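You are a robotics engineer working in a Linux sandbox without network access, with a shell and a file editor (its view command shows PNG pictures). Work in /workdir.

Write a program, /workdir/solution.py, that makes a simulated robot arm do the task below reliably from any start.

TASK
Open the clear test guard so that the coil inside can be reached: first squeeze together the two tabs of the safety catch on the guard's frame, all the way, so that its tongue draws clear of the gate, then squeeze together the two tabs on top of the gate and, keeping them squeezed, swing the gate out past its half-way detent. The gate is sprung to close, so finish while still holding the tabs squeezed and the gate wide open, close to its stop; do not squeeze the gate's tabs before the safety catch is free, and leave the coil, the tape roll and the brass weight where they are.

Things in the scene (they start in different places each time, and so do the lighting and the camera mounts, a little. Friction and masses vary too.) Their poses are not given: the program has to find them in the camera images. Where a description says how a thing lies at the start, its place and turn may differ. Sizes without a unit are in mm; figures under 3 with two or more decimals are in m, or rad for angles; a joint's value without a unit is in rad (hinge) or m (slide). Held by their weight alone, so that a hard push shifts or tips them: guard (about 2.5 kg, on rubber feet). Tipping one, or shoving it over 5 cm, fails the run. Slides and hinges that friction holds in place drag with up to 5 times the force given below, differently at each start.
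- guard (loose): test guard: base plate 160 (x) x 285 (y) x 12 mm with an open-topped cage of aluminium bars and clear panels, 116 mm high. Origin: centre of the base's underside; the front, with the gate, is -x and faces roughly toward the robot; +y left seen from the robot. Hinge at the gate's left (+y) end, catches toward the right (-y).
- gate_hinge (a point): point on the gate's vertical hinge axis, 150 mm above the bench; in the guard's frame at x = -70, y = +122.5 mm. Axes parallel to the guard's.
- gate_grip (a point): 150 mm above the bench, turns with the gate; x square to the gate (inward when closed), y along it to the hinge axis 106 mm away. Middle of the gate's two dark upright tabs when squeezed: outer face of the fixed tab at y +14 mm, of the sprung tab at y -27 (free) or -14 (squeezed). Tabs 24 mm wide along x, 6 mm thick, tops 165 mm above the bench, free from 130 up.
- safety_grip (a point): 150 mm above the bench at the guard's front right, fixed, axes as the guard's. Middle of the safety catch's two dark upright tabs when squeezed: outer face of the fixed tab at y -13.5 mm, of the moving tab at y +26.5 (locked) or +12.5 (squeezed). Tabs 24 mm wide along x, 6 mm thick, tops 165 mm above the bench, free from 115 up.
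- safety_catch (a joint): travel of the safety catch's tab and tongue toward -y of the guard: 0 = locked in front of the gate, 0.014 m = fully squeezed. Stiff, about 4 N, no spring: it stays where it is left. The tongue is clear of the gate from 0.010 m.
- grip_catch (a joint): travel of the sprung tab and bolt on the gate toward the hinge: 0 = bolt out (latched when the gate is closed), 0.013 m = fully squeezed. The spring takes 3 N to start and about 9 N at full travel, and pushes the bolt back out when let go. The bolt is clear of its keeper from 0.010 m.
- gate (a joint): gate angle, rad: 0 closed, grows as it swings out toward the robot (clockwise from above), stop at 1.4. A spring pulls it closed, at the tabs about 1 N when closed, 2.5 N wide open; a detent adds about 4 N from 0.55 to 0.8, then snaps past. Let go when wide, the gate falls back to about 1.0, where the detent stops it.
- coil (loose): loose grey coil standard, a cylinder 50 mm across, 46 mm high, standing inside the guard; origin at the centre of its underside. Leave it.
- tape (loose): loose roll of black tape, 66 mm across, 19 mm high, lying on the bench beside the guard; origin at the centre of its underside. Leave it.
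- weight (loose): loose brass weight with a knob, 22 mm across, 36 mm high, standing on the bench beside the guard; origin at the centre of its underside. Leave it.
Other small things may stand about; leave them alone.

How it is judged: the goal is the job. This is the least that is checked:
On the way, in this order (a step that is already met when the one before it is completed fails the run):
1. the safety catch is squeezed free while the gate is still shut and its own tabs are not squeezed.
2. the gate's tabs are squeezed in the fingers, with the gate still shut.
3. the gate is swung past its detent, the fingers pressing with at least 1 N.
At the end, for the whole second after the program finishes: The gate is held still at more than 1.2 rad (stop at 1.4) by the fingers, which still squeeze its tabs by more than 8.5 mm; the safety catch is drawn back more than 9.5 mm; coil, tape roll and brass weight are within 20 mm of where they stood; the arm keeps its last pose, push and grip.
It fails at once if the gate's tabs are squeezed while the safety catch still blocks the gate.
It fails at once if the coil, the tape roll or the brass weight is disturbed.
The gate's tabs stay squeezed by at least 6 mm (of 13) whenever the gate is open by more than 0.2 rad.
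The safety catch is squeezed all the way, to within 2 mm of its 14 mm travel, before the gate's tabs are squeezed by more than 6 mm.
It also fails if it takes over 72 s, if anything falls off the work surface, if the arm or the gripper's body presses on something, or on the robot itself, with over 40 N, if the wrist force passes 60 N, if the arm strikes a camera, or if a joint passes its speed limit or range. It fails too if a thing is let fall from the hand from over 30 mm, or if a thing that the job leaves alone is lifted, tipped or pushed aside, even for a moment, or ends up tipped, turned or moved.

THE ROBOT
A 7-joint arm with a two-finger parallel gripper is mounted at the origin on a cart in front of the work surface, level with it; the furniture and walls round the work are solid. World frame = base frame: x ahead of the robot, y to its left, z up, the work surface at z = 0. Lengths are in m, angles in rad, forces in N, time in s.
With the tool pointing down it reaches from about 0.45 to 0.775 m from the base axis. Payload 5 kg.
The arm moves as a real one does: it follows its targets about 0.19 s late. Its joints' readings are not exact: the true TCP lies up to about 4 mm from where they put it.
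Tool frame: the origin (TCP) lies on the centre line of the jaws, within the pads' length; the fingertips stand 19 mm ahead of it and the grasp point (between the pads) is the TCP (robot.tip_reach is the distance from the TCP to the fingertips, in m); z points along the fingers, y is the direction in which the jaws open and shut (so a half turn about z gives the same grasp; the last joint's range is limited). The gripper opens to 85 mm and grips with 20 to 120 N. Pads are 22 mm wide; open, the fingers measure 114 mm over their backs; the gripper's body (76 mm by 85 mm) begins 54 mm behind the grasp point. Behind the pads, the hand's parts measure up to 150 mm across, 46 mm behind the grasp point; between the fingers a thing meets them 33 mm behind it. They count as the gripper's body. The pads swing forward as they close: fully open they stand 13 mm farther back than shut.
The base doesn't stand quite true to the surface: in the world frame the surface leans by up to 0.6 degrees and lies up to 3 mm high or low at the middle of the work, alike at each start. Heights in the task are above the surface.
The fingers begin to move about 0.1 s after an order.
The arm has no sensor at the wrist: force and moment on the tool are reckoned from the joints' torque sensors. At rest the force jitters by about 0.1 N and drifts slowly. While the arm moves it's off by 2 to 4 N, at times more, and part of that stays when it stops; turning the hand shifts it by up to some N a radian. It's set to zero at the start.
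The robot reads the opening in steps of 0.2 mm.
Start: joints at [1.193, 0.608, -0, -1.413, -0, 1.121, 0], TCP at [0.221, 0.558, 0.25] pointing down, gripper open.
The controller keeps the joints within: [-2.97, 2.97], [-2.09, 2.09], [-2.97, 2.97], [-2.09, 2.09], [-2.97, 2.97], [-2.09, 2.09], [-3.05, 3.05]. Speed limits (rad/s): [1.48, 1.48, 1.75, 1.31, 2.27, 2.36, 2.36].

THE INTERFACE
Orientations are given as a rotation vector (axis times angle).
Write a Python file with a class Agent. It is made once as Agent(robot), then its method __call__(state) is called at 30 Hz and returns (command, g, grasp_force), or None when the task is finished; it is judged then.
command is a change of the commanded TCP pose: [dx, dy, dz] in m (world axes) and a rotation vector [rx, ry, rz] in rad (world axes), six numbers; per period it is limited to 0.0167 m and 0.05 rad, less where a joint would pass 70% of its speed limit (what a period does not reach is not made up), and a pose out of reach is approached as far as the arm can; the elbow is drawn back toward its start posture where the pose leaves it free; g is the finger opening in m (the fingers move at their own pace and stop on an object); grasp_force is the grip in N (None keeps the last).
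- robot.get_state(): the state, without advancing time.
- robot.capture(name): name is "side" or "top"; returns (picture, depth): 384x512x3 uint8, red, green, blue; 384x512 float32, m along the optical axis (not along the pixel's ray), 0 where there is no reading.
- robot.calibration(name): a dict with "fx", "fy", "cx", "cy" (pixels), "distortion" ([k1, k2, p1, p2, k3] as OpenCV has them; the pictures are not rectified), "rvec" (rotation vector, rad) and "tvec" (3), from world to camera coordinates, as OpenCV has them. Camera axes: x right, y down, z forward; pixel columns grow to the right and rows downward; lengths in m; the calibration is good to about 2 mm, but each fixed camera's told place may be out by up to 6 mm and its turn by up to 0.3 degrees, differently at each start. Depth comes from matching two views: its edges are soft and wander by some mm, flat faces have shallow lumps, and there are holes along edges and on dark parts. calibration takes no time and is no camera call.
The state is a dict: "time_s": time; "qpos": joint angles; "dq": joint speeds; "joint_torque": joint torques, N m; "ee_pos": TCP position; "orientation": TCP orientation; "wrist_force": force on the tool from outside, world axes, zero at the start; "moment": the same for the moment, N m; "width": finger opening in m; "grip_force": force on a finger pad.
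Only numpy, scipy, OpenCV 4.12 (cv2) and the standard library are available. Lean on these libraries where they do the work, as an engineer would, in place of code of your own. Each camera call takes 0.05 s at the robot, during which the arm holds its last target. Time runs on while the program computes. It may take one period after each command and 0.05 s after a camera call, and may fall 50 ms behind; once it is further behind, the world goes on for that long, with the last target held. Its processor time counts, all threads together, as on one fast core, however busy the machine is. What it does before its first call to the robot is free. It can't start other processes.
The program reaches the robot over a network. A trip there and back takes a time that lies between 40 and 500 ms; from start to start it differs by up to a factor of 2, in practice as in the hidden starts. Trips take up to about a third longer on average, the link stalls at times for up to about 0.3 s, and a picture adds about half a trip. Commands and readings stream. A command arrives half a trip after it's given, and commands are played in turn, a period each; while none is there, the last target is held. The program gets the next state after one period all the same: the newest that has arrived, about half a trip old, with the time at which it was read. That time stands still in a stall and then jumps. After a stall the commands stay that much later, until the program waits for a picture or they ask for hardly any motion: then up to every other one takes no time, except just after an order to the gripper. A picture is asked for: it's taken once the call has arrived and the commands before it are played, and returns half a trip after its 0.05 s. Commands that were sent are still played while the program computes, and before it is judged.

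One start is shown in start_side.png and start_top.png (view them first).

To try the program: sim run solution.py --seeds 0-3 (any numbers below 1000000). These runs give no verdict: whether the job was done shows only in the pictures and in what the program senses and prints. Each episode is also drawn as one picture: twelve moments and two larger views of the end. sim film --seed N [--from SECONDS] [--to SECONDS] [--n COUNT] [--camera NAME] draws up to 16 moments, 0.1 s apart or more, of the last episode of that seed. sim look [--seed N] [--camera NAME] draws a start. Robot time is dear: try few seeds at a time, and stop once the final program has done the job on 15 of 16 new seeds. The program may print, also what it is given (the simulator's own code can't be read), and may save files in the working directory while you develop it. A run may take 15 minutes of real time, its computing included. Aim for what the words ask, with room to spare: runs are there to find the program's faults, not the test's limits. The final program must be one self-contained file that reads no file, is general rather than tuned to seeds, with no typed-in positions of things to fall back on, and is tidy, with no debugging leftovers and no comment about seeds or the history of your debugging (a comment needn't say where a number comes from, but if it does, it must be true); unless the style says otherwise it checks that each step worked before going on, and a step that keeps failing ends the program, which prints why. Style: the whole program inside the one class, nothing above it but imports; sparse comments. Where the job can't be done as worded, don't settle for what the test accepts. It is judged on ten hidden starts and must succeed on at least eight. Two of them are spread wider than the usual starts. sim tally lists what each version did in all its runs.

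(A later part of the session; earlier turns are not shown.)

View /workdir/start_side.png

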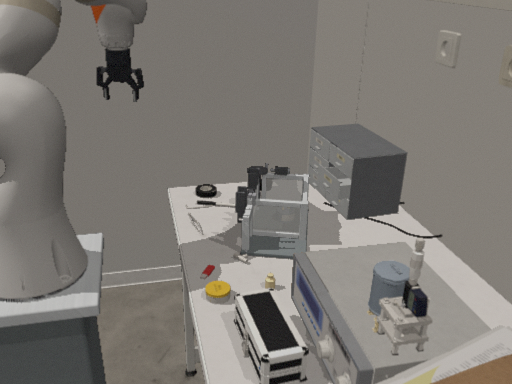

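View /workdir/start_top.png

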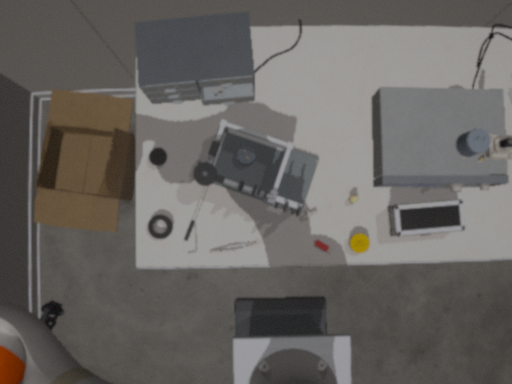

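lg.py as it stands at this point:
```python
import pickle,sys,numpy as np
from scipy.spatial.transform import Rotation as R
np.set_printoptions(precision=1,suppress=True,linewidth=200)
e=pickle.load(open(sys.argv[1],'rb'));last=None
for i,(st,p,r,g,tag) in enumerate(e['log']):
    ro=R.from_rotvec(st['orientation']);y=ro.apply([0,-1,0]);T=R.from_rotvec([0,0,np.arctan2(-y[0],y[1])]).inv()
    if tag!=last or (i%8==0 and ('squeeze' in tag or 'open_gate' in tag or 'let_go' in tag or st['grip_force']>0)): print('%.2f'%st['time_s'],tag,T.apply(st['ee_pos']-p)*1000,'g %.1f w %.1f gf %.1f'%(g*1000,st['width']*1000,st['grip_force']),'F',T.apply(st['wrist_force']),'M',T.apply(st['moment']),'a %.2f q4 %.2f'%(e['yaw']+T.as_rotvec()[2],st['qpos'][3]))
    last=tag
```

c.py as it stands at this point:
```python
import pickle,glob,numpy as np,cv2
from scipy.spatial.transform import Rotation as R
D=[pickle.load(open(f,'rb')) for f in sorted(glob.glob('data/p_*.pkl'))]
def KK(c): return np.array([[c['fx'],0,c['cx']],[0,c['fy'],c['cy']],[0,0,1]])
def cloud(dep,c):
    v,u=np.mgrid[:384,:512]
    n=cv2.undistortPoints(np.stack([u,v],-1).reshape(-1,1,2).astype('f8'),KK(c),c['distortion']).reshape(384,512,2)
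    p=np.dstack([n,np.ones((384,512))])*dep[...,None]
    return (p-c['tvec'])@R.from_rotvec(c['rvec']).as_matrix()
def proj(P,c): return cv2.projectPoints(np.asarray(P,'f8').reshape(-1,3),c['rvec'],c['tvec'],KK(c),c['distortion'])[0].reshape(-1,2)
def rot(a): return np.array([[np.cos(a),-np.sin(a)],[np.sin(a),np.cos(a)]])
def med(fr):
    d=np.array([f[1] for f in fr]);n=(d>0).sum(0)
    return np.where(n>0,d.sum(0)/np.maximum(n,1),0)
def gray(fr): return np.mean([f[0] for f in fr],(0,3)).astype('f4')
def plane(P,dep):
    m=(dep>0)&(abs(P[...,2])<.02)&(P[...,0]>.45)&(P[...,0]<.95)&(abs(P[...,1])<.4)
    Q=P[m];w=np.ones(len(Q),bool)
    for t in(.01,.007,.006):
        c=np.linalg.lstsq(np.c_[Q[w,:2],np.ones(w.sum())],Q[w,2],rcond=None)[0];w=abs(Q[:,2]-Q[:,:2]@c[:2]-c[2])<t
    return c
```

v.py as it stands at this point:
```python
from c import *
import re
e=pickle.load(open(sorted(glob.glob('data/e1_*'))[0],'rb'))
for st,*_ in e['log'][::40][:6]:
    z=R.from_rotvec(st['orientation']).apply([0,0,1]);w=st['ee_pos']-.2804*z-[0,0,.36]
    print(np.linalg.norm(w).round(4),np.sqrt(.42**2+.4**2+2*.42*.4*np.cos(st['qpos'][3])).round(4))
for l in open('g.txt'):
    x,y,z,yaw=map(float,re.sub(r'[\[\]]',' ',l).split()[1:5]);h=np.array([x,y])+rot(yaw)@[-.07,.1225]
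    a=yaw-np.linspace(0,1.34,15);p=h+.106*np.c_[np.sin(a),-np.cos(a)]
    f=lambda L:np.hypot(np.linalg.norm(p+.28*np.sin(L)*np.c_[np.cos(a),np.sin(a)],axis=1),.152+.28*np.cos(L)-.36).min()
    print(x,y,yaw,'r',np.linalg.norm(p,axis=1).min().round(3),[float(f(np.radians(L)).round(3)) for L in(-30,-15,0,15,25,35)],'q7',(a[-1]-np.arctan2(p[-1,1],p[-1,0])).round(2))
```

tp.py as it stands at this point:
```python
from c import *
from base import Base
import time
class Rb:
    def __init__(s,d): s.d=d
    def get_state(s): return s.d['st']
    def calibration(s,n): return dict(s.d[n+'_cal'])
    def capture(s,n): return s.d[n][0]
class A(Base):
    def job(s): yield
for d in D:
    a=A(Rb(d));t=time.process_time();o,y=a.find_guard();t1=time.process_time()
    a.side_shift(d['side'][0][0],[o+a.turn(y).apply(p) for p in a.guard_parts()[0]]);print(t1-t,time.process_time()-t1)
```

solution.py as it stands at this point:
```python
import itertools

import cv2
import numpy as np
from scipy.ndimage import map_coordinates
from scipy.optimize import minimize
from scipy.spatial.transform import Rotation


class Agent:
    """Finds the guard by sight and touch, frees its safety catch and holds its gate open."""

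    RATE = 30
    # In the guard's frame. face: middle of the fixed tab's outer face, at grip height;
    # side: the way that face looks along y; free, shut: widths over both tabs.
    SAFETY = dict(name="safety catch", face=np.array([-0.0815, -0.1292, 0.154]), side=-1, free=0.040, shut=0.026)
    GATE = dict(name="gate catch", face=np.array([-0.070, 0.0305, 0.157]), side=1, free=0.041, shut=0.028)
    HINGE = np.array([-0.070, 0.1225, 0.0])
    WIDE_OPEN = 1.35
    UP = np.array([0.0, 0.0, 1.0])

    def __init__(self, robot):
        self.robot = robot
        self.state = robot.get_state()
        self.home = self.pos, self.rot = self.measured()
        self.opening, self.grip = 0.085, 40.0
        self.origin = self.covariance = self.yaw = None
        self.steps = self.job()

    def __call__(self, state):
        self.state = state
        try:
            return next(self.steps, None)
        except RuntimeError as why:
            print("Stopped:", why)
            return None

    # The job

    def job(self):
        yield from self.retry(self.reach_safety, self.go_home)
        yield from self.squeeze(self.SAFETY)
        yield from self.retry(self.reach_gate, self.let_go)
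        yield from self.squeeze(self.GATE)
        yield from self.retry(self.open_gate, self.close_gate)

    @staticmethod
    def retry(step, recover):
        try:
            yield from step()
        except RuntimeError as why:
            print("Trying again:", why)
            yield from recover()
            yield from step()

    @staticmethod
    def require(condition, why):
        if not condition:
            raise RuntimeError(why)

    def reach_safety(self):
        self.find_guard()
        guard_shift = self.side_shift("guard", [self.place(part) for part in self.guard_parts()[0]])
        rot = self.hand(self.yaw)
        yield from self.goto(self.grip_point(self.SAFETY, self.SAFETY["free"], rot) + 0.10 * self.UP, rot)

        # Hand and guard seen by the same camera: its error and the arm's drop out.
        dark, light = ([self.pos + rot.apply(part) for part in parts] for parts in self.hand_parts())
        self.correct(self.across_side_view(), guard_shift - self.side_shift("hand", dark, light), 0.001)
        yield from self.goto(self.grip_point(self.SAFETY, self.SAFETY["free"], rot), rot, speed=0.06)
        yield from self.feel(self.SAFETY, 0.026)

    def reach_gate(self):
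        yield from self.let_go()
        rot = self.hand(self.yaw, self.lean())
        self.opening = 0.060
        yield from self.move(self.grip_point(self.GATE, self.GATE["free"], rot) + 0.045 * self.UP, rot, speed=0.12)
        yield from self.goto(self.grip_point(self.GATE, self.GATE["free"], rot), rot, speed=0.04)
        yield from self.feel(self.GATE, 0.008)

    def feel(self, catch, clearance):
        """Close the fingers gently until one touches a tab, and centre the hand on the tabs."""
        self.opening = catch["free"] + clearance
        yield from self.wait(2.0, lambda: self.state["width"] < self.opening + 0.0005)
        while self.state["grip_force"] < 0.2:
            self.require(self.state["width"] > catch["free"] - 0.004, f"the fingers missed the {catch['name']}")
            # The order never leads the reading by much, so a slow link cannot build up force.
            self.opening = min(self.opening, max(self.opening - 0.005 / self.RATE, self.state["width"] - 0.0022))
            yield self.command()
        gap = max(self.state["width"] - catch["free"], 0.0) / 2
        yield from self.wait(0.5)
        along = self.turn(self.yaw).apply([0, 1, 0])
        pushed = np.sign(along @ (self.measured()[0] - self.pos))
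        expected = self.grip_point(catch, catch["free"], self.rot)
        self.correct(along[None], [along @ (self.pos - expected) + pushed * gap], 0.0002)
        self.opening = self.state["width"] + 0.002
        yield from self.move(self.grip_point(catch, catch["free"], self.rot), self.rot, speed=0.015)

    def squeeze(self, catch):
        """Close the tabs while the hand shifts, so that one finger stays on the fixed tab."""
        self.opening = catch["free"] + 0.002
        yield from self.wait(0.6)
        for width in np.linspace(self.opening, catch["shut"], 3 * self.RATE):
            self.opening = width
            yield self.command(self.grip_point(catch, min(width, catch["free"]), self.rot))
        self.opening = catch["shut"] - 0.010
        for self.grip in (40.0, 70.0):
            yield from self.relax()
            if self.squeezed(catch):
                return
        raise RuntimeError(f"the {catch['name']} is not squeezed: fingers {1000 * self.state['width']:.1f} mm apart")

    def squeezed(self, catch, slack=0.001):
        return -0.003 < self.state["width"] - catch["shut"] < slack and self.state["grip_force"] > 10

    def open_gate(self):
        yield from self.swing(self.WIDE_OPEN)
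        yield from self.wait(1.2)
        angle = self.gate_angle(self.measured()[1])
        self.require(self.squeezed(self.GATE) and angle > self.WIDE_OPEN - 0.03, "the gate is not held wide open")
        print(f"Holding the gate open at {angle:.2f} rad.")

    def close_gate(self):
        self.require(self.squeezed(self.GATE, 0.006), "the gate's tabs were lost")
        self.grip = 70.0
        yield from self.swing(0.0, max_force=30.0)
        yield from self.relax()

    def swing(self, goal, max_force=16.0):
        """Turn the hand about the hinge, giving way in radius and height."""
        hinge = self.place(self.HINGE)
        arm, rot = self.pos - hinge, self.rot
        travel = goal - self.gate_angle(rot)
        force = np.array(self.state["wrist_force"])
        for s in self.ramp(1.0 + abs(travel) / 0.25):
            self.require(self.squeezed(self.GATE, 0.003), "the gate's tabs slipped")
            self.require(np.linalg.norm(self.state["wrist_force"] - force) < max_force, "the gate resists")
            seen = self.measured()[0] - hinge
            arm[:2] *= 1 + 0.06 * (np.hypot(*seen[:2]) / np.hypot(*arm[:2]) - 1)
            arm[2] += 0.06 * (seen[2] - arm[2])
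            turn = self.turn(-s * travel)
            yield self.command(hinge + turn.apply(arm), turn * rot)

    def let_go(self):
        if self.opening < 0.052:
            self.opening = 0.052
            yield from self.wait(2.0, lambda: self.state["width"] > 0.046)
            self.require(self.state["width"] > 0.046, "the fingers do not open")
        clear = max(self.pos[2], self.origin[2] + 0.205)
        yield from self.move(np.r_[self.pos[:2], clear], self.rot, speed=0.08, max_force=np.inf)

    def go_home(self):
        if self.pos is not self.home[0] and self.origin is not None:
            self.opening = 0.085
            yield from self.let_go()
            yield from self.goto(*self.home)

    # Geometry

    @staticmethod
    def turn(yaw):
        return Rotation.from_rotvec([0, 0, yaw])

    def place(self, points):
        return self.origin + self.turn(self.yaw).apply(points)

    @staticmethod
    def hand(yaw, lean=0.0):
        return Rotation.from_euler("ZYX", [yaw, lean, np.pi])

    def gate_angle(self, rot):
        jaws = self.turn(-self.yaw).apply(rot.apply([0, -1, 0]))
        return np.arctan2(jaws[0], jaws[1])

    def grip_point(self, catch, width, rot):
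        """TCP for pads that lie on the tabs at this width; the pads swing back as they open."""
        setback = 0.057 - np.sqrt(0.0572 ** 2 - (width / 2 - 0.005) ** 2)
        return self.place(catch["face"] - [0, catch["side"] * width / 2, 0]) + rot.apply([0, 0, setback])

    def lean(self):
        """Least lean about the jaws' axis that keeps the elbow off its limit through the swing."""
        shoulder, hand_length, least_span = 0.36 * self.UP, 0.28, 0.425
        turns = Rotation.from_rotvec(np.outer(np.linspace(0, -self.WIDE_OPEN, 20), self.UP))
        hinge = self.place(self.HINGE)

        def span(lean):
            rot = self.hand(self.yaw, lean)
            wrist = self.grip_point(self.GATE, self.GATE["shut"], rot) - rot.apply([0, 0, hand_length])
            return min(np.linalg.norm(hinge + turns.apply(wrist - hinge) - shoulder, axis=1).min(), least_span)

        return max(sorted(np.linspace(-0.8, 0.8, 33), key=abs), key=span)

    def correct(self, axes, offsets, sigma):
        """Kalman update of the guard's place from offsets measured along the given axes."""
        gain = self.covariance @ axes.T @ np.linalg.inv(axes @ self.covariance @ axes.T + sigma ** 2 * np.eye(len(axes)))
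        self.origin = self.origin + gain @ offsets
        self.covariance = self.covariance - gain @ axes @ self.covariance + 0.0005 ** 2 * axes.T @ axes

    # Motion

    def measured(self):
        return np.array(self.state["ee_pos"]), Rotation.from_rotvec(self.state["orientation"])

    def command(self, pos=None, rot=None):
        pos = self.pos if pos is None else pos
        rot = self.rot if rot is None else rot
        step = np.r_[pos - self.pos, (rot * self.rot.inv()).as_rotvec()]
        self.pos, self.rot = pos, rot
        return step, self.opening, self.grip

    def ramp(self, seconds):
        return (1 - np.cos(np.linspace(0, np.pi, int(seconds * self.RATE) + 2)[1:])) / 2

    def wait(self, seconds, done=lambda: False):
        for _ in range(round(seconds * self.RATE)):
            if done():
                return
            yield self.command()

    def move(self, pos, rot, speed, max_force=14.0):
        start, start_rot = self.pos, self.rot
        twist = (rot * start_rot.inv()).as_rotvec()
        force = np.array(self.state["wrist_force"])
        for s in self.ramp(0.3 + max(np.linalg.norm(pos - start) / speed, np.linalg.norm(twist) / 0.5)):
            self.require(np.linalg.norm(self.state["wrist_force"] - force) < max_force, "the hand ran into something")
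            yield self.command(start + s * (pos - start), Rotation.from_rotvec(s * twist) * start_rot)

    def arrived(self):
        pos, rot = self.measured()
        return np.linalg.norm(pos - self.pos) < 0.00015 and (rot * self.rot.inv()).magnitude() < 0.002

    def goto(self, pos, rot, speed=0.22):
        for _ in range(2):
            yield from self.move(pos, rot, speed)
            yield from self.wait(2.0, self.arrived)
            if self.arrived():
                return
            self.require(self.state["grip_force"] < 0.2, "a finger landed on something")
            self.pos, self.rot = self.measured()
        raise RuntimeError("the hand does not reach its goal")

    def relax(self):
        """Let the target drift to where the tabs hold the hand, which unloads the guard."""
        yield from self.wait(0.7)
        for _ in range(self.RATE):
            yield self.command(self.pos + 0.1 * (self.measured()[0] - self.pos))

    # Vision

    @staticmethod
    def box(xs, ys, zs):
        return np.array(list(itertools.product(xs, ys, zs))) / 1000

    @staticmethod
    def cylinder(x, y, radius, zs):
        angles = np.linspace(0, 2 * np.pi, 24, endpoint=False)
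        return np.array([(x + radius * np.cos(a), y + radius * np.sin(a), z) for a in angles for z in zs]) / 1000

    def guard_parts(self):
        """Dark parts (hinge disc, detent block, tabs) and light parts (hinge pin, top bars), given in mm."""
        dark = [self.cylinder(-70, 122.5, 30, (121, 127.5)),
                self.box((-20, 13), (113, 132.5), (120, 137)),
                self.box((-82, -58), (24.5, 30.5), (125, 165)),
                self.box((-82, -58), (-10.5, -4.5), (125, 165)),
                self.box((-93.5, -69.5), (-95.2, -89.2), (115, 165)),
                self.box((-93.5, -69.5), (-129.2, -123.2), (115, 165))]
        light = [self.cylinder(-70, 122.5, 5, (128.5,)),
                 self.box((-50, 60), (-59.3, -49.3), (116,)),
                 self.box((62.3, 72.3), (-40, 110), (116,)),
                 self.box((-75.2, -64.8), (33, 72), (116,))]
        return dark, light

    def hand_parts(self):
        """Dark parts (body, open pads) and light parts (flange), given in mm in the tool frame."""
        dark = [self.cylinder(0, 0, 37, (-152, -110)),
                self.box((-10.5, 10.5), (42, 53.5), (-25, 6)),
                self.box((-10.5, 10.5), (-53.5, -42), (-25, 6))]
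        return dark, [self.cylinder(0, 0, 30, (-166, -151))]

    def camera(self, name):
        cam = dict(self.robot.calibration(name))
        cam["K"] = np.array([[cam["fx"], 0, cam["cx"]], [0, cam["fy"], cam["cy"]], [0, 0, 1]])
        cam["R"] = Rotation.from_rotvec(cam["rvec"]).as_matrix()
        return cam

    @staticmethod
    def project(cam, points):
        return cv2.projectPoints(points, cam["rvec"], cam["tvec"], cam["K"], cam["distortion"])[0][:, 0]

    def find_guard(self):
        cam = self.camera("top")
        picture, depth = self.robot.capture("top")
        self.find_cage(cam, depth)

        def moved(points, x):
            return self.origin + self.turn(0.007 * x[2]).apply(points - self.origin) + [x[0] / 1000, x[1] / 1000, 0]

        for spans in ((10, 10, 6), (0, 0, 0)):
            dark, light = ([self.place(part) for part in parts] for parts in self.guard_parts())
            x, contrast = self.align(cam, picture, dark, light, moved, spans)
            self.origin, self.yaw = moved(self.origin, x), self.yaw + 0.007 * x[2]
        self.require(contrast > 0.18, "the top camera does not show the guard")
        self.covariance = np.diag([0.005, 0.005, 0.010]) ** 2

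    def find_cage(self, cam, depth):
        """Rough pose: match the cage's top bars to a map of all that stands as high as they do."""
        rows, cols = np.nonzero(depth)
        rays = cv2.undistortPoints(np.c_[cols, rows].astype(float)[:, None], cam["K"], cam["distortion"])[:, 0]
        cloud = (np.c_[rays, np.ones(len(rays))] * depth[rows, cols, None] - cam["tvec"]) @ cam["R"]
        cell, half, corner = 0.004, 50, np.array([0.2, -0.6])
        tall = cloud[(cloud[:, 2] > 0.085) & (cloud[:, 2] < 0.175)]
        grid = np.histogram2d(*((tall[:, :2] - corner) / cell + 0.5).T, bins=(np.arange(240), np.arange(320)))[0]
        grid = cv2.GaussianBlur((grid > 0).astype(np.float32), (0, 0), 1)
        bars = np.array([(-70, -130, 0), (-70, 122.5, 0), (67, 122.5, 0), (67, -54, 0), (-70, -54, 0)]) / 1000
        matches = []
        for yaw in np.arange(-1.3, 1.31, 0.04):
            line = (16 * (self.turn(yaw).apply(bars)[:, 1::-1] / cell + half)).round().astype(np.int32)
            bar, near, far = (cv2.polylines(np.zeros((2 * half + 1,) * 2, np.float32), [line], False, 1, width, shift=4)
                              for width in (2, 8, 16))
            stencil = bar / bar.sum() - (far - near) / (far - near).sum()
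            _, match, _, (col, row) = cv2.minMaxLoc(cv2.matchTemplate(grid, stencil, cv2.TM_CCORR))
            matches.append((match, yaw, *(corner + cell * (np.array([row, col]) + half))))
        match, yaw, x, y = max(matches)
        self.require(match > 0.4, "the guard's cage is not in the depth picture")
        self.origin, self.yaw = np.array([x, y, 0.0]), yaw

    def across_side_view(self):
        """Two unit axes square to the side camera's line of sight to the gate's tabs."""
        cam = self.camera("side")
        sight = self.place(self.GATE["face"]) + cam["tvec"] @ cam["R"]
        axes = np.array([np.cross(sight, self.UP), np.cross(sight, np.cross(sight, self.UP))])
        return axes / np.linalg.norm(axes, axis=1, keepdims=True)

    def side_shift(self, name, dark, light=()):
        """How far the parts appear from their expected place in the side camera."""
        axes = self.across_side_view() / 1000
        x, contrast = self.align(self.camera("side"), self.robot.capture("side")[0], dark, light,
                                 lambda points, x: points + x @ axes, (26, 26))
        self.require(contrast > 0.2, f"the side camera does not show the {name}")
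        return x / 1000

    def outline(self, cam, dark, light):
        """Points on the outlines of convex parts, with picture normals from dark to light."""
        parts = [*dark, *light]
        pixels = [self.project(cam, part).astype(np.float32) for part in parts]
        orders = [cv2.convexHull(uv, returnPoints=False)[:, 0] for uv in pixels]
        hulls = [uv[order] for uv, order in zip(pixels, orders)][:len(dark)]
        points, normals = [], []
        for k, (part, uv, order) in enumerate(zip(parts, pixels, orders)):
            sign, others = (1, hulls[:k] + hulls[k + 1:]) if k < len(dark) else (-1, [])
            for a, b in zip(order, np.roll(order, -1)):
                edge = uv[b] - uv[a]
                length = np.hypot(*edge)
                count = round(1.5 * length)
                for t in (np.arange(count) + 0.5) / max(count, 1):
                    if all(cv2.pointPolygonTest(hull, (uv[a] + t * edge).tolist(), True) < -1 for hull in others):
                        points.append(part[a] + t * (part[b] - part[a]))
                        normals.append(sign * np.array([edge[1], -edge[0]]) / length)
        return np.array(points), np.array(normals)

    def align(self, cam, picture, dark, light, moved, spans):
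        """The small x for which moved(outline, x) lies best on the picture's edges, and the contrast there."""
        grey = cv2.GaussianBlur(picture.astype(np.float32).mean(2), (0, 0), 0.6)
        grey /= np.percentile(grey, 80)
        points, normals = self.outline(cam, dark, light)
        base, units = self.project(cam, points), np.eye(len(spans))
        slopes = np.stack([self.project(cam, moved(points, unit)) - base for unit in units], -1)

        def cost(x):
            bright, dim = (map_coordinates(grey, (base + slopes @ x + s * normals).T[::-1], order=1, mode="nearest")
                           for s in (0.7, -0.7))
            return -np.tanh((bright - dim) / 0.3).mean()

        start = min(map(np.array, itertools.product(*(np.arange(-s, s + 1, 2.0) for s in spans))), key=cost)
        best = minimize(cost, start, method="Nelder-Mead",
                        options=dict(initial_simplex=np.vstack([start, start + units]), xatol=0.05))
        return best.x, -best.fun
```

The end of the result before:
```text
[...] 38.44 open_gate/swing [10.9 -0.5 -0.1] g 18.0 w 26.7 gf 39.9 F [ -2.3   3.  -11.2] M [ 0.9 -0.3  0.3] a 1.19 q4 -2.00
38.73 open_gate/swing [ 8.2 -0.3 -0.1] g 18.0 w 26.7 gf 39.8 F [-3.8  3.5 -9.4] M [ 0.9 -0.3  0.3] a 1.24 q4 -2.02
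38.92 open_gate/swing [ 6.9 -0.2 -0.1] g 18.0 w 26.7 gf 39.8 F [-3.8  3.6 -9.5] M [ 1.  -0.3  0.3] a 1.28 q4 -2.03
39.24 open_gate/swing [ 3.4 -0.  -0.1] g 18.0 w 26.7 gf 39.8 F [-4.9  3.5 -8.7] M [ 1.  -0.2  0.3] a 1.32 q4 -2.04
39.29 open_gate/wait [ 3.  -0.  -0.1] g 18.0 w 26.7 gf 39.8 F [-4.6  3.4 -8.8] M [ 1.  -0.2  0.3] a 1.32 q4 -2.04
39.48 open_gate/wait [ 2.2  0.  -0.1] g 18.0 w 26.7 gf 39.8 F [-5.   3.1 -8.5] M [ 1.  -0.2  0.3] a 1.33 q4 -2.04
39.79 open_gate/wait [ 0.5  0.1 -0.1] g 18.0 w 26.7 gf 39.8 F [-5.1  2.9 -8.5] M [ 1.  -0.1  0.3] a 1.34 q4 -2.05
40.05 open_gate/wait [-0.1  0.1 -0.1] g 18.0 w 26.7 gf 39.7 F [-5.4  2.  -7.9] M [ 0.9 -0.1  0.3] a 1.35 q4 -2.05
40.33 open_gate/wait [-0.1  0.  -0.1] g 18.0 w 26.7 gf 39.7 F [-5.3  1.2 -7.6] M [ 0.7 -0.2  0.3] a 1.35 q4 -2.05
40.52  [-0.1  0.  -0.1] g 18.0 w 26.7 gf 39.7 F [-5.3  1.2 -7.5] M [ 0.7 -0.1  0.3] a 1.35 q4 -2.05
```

```bash
cd /workdir; python3 lg.py data/r_1799222169007.pkl | grep -E 'open_gate|relax' | awk 'NR%2==0'; cat > v.py <<'E'
from c import *
np.set_printoptions(precision=4,suppress=True)
for f in sorted(glob.glob('data/r_*')):
    e=pickle.load(open(f,'rb'));h=e['origin'][:2]+rot(e['yaw'])@[-.07,.1225]
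    L=[l for l in e['log'] if 'open_gate' in l[4]]
    print([round(l[0]['ee_pos'][2]*1000,2) for l in L[::25]]);print([round(np.hypot(*(l[0]['ee_pos'][:2]-h))*1000,2) for l in L[::25]])
A=[]
for d in D:
    r=[]
    for n in('top','side'):
        dep=d[n][0][1];r.append(plane(cloud(dep,d[n+'_cal']),dep)[:2])
    A.append(np.ravel(r))
print(np.mean(A,0),np.std(A,0))
E
python3 v.py | sed 's/np.float64//g'
```

```text
17.86 squeeze/relax/wait [-0.   0.9 -0.1] g 16.0 w 28.2 gf 13.4 F [ 1.2 -4.5 -0.6] M [-0.8 -0.2  0. ] a 0.00 q4 -1.43
18.38 squeeze/relax/wait [-0.  -0.6  0.2] g 16.0 w 23.9 gf 39.6 F [-0.3 -9.5  3.6] M [-1.2  0.   0.1] a 0.00 q4 -1.43
18.68 squeeze/relax [-0.  -0.3  0.1] g 16.0 w 23.9 gf 39.5 F [-0.3 -9.3  3.6] M [-1.1  0.   0.1] a 0.00 q4 -1.43
19.23 squeeze/relax [ 0.  -0.1  0. ] g 16.0 w 23.9 gf 39.0 F [ 0.9 -6.6  1.4] M [-0.6 -0.2  0.1] a 0.00 q4 -1.43
30.96 squeeze/relax/wait [-0.  -1.6 -0.3] g 18.0 w 31.4 gf 8.1 F [ 1.7 -1.9  0.5] M [-0.4 -0.2 -0.1] a -0.00 q4 -1.47
31.45 squeeze/relax/wait [-0.  -0.4 -0.1] g 18.0 w 28.8 gf 9.2 F [ 2.3 -1.8  0.1] M [-0.4 -0.3 -0.2] a -0.00 q4 -1.47
31.75 squeeze/relax [-0.   0.3  0.1] g 18.0 w 26.9 gf 39.3 F [1.2 0.9 3.2] M [-0.4 -0.1 -0.1] a -0.00 q4 -1.47
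32.28 squeeze/relax [0.  0.1 0. ] g 18.0 w 26.9 gf 39.1 F [1.5 0.1 3. ] M [-0.5 -0.1 -0.1] a -0.00 q4 -1.47
32.73 open_gate/swing [-0.   0.1  0. ] g 18.0 w 26.7 gf 39.1 F [ 1.7 -1.8  1.7] M [-0.9 -0.1 -0.1] a -0.00 q4 -1.47
33.08 open_gate/swing [1.3 0.  0. ] g 18.0 w 26.7 gf 39.1 F [ 1.8 -2.4  1.3] M [-1.  -0.2 -0.1] a -0.00 q4 -1.47
33.62 open_gate/swing [ 5.5 -0.1  0. ] g 18.0 w 26.7 gf 39.2 F [ 3.2 -1.7 -0.2] M [-0.9 -0.4 -0.1] a 0.02 q4 -1.48
34.16 open_gate/swing [ 9.6 -0.4 -0. ] g 18.0 w 26.7 gf 39.2 F [ 3.6 -1.5 -0.1] M [-0.8 -0.6 -0.1] a 0.07 q4 -1.50
34.69 open_gate/swing [13.1 -0.8 -0. ] g 18.0 w 26.7 gf 39.3 F [ 3.8 -0.5 -0.6] M [-0.5 -0.7 -0.1] a 0.17 q4 -1.54
35.22 open_gate/swing [18.3 -1.6 -0.1] g 18.0 w 26.7 gf 39.4 F [ 4.1 -0.7 -4.3] M [-0.5 -0.7 -0.1] a 0.28 q4 -1.57
35.75 open_gate/swing [20.1 -1.9 -0.1] g 18.0 w 26.7 gf 39.5 F [ 4.5 -1.1 -5.5] M [-0.4 -0.8 -0.1] a 0.43 q4 -1.63
36.27 open_gate/swing [21.2 -2.1 -0.1] g 18.0 w 26.7 gf 39.6 F [ 5.9  0.9 -6.9] M [ 0.2 -1.  -0.1] a 0.60 q4 -1.68
36.81 open_gate/swing [20.  -1.9 -0.1] g 18.0 w 26.4 gf 39.7 F [ 5.4  0.7 -8.3] M [ 0.3 -0.9  0. ] a 0.77 q4 -1.72
37.36 open_gate/swing [17.1 -1.4 -0.1] g 18.0 w 26.4 gf 39.7 F [ 5.6  0.3 -7.6] M [ 0.5 -0.8 -0.2] a 0.95 q4 -1.76
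37.88 open_gate/swing [14.1 -0.8 -0.1] g 18.0 w 26.4 gf 39.9 F [ 6.4  1.6 -7.6] M [ 0.8 -1.  -0. ] a 1.09 q4 -1.79
38.41 open_gate/swing [ 9.9 -0.4 -0. ] g 18.0 w 26.4 gf 39.7 F [ 7.5  2.7 -7.7] M [ 1.  -1.1 -0. ] a 1.21 q4 -1.80
38.92 open_gate/swing [ 5.  -0.1 -0. ] g 18.0 w 26.4 gf 39.6 F [ 5.8  2.6 -8.1] M [ 1.  -0.8  0.1] a 1.30 q4 -1.81
39.22 open_gate/wait [ 2.1  0.  -0.1] g 18.0 w 26.4 gf 39.6 F [ 4.2  1.3 -7. ] M [ 0.8 -0.6  0.2] a 1.33 q4 -1.81
39.74 open_gate/wait [-0.1  0.1 -0.1] g 18.0 w 26.4 gf 39.5 F [ 4.3  0.7 -5.4] M [ 0.7 -0.6  0.2] a 1.35 q4 -1.81
40.29 open_gate/wait [-0.2  0.1 -0.1] g 18.0 w 26.4 gf 39.6 F [ 4.1  0.7 -5.7] M [ 0.7 -0.5  0.2] a 1.35 q4 -1.81
[(151.8), (151.82), (151.74), (151.66), (151.54), (151.41), (151.34), (151.26), (151.2), (151.18)]
[(105.56), (105.5), (105.42), (105.32), (105.14), (104.99), (104.76), (104.63), (104.56), (104.54)]
[(148.99), (149.01), (148.98), (148.85), (148.71), (148.55), (148.43), (148.32), (148.26), (148.22)]
[(105.61), (105.56), (105.51), (105.33), (105.13), (104.96), (104.88), (104.81), (104.74), (104.77)]
[ 0.0055  0.0001  0.006  -0.0001] [0.0027 0.0029 0.0035 0.0034]
```

```bash
cd /workdir; python3 - <<'E'
s=open('solution.py').read()
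def rep(a,b):
    global s
    assert s.count(a)==1,(a,s.count(a));s=s.replace(a,b)
def cut(a,b,new):
    global s
    i=s.index(a);j=s.index(b,i);s=s[:i]+new+s[j:]
rep("-0.0815, -0.1292, 0.154","-0.0815, -0.1302, 0.154")
rep("self.origin = self.covariance = self.yaw = None","self.origin = self.frame = self.covariance = None\n        self.half_turn = False")
cut("    def reach_safety","    # Geometry",'''    def reach_safety(self):
        self.find_guard()
        guard_shift = self.side_shift("guard", [self.place(part) for part in self.guard_parts()[0]])

        # Grasp the other way round if the swing would wind the last joint near its limit.
        x, y, _ = self.place(self.HINGE)
        self.half_turn = self.WIDE_OPEN + np.arctan2(y, x) - self.frame.as_euler("ZYX")[0] > 2.6
        rot = self.hand()
        yield from self.goto(self.grip_point(self.SAFETY, rot) + 0.10 * self.UP, rot)

        # With hand and guard in the same camera, its error and the arm's drop out.
        dark, light = ([self.pos + rot.apply(part) for part in parts] for parts in self.hand_parts())
        self.correct(self.across_side_view(), guard_shift - self.side_shift("hand", dark, light), 0.001)
        yield from self.goto(self.grip_point(self.SAFETY, rot), rot, speed=0.06)
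        yield from self.feel(self.SAFETY, clearance=0.030)

    def reach_gate(self):
        rot = self.hand(self.lean())
        yield from self.move(self.grip_point(self.GATE, rot) + 0.045 * self.UP, rot, speed=0.12)
        yield from self.goto(self.grip_point(self.GATE, rot), rot, speed=0.04)
        yield from self.feel(self.GATE, clearance=0.009)

    def feel(self, catch, clearance):
        """Close the fingers gently until one touches a tab, and centre the hand on the tabs."""
        self.opening = catch["free"] + clearance
        yield from self.wait(2.0, lambda: self.state["width"] < self.opening + 0.0005)
        for _ in range(20 * self.RATE):
            if self.touching() or self.state["width"] < catch["free"] - 0.004:
                break
            # The order never leads the reading by much, so a slow link cannot build up force.
            self.opening = min(self.opening, max(self.opening - 0.005 / self.RATE, self.state["width"] - 0.0021))
            yield self.command()
        self.require(self.touching(), f"the fingers missed the {catch['name']}")
        gap = max(self.state["width"] - catch["free"], 0.0) / 2
        offset = self.measured()[0] - self.grip_point(catch, self.rot)
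        yield from self.wait(0.4)
        along = self.frame.apply([0, 1, 0])
        pushed = np.sign(along @ (self.measured()[0] - self.pos))
        self.correct(along[None], [along @ offset + pushed * gap], 0.0002)
        self.opening += 0.003
        yield from self.move(self.grip_point(catch, self.rot), self.rot, speed=0.015, max_force=np.inf)

    def touching(self):
        return self.state["grip_force"] > 0.2

    def squeeze(self, catch):
        """Close the tabs while the hand shifts, so that one finger stays on the fixed tab."""
        yield from self.wait(0.2)
        self.opening = catch["free"] + 0.002
        yield from self.wait(0.4)
        for width in np.linspace(self.opening, catch["shut"], 3 * self.RATE):
            self.opening = width
            yield self.command(self.grip_point(catch, self.rot, min(width, catch["free"])))
        self.opening = catch["shut"] - 0.010
        for grip in (40.0, 70.0):
            self.grip = grip
            yield from self.relax()
            if self.squeezed(catch):
                return
        raise RuntimeError(f"the {catch['name']} is not squeezed: fingers {1000 * self.state['width']:.1f} mm apart")

    def squeezed(self, catch, slack=0.0):
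        return self.state["width"] < catch["shut"] + slack and self.state["grip_force"] > 15

    def open_gate(self):
        yield from self.swing(self.WIDE_OPEN)
        yield from self.wait(0.8)
        angle = self.gate_angle()
        self.require(self.squeezed(self.GATE, 0.001) and angle > self.WIDE_OPEN - 0.03, "the gate is not held wide open")
        print(f"Holding the gate open at {angle:.2f} rad.")

    def close_gate(self):
        self.require(self.squeezed(self.GATE, 0.006), "the gate's tabs were lost")
        self.grip = 70.0
        yield from self.relax()
        yield from self.swing(0.0, max_force=30.0)

    def swing(self, goal, max_force=18.0):
        """Turn the hand about the hinge, giving way in radius and height."""
        hinge, rot = self.place(self.HINGE), self.rot
        arm = self.frame.inv().apply(self.pos - hinge)
        travel = goal - self.gate_angle()
        force = np.array(self.state["wrist_force"])
        for s in np.r_[self.ramp(1.0 + abs(travel) / 0.22), np.ones(self.RATE)]:
            self.require(self.squeezed(self.GATE, 0.003), "the gate's tabs slipped")
            self.require(np.linalg.norm(self.state["wrist_force"] - force) < max_force, "the gate resists")
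            seen = self.frame.inv().apply(self.measured()[0] - hinge)
            arm[:2] *= 1 + 0.06 * (np.hypot(*seen[:2]) / np.hypot(*arm[:2]) - 1)
            arm[2] += 0.15 * (seen[2] - arm[2])
            swung = self.frame * self.turn(-s * travel)
            yield self.command(hinge + swung.apply(arm), swung * self.frame.inv() * rot)

    def let_go(self):
        self.opening = 0.060
        yield from self.wait(2.0, lambda: self.state["width"] > 0.046)
        self.require(self.state["width"] > 0.046, "the fingers do not open")
        yield from self.rise(self.origin[2] + 0.205)

    def go_home(self):
        self.opening = 0.085
        yield from self.rise(self.home[0][2])
        yield from self.goto(*self.home)

''')
rep('''        yield from self.squeeze(self.SAFETY)
''','''        yield from self.squeeze(self.SAFETY)
        yield from self.let_go()
''')
cut("    def place","    def lean",'''    def place(self, points):
        return self.origin + self.frame.apply(points)

    def hand(self, lean=0.0):
        return self.frame * Rotation.from_euler("YXZ", [lean, np.pi, np.pi * self.half_turn])

    def gate_angle(self):
        jaws = (self.frame.inv() * self.measured()[1]).apply([0, 1, 0])
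        return np.arctan(jaws[0] / jaws[1])

    def grip_point(self, catch, rot, width=None):
        """TCP for pads that lie on the tabs at this width; the pads swing back as they open."""
        width = catch["free"] if width is None else width
        setback = 0.057 - np.sqrt(0.0572 ** 2 - (width / 2 - 0.005) ** 2)
        return self.place(catch["face"] - [0, catch["side"] * width / 2, 0]) + rot.apply([0, 0, setback])

''')
rep("rot = self.hand(self.yaw, lean)","rot = self.hand(lean)")
rep('self.grip_point(self.GATE, self.GATE["shut"], rot)','self.grip_point(self.GATE, rot, self.GATE["shut"])')
rep('''    def arrived''','''    def rise(self, height):
        yield from self.move(np.r_[self.pos[:2], max(self.pos[2], height)], self.rot, speed=0.08, max_force=np.inf)

    def arrived''')
rep('self.require(self.state["grip_force"] < 0.2, "a finger','self.require(not self.touching(), "a finger')
rep("self.origin, self.yaw = moved(self.origin, x), self.yaw + 0.007 * x[2]","self.origin, self.frame = moved(self.origin, x), self.turn(0.007 * x[2]) * self.frame")
rep('''        self.origin, self.yaw = np.array([x, y, 0.0]), yaw
''','''        bench = cloud[(abs(cloud[:, 2]) < 0.025) & (np.hypot(cloud[:, 0] - x, cloud[:, 1] - y) < 0.45)][::10]
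        slope_x, slope_y, _ = least_squares(lambda p: bench[:, :2] @ p[:2] + p[2] - bench[:, 2], np.zeros(3),
                                            loss="cauchy", f_scale=0.003).x
        self.origin = np.array([x, y, 0.0])
        self.frame = Rotation.from_rotvec([slope_y, -slope_x, 0]) * self.turn(yaw)
''')
rep("import minimize","import least_squares, minimize")
rep('''"""Rough pose: match the cage's top bars to a map of all that stands as high as they do."""''','''"""Rough pose: the cage's top bars matched to a map of what stands that high, on the bench's plane."""''')
open('solution.py','w').write(s)
w=open('wrap.txt').read()
w=w.replace("super().find_guard();","super().find_guard();s.yaw=s.frame.as_euler('ZYX')[0];print(s.frame.apply([0,0,1]).round(4),end=' ');").replace("first=s.first,","first=s.first,frame=s.frame,")
open('wrap.txt','w').write(w)
E
cat > tp.py <<'E'
from c import *
from solution import Agent
class Rb:
    def __init__(s,d): s.d=d
    def get_state(s): return s.d['st']
    def calibration(s,n): return dict(s.d[n+'_cal'])
    def capture(s,n): return s.d[n][0]
N=[]
for d in D:
    a=Agent(Rb(d));a.find_guard();N.append(a.frame.apply([0,0,1]))
    print(a.origin.round(4),a.frame.as_euler('ZYX').round(4),(a.side_shift('g',[a.place(p) for p in a.guard_parts()[0]])*1000).round(1),round(a.lean(),2))
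print(np.mean(N,0),np.std(N,0))
E
python3 tp.py
```

```text
[0.575  0.0686 0.    ] [ 0.3432 -0.0042 -0.0068] [2.6 7.6] 0.3
[ 0.6782 -0.0033  0.    ] [ 0.0704 -0.0044 -0.001 ] [-3.8  6.7] 0.0
[0.5842 0.0854 0.    ] [ 0.5448 -0.007   0.0009] [11.2 11.4] 0.2
[0.64   0.0542 0.    ] [ 0.091  -0.0083  0.001 ] [-4.   0.3] 0.0
[0.6607 0.1088 0.    ] [ 1.599e-01 -5.300e-03 -1.000e-04] [5.1 6.4] 0.0
[0.6493 0.2402 0.    ] [-0.1059 -0.0077  0.0037] [-2.6  1.1] 0.0
[ 0.6118 -0.0078  0.    ] [ 0.1717 -0.0076 -0.0046] [2.4 0.2] 0.0
[0.6182 0.0308 0.    ] [-0.0651 -0.0118  0.0008] [-5.6  4. ] 0.0
[0.6338 0.0541 0.    ] [ 0.2025 -0.0056 -0.003 ] [-11.1   6.4] 0.0
[0.5805 0.0887 0.    ] [-0.4342 -0.0026 -0.0013] [ 6.6 -1.2] 0.0
[0.5603 0.0185 0.    ] [ 0.3865 -0.0032 -0.0029] [4.3 9.2] 0.4
[ 0.6646 -0.0293  0.    ] [-0.4361 -0.0033  0.0058] [-1.8  1.5] 0.0
[0.6541 0.1132 0.    ] [ 0.0271 -0.009   0.0014] [-4.8  4.3] 0.0
[0.607  0.0455 0.    ] [-0.0994 -0.006   0.003 ] [-5.2  7.5] 0.0
[ 0.7163 -0.0322  0.    ] [ 0.3711 -0.0038 -0.0039] [ 2.7 10.7] 0.0
[0.5872 0.1004 0.    ] [-0.5554 -0.0027  0.0027] [1.1 8.6] 0.0
[0.6416 0.0203 0.    ] [-0.0813 -0.0052  0.    ] [3.2 9.5] 0.0
[0.6501 0.1438 0.    ] [-0.1559 -0.0055  0.0052] [-3.9  0.9] 0.0
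[0.5689 0.0419 0.    ] [ 0.0086 -0.0078 -0.0038] [3.9 4.9] 0.0
[0.624 0.074 0.   ] [-0.118  -0.0059  0.0023] [-1.2  8.1] 0.0
[0.5961 0.0215 0.    ] [ 0.3004 -0.002  -0.0065] [1.4 7.5] 0.1
[0.6359 0.1727 0.    ] [-0.3008 -0.0091  0.0071] [-7.3 14.2] 0.0
[ 0.6742 -0.0144  0.    ] [ 0.3467 -0.0066 -0.0033] [0.3 1.7] 0.0
[ 0.6575 -0.0172  0.    ] [-0.2218 -0.0086  0.0027] [-5.1  3.8] 0.0
[-6.47939311e-03 -7.54456555e-05  9.99972387e-01] [2.28662125e-03 2.82969612e-03 1.64090946e-05]
```

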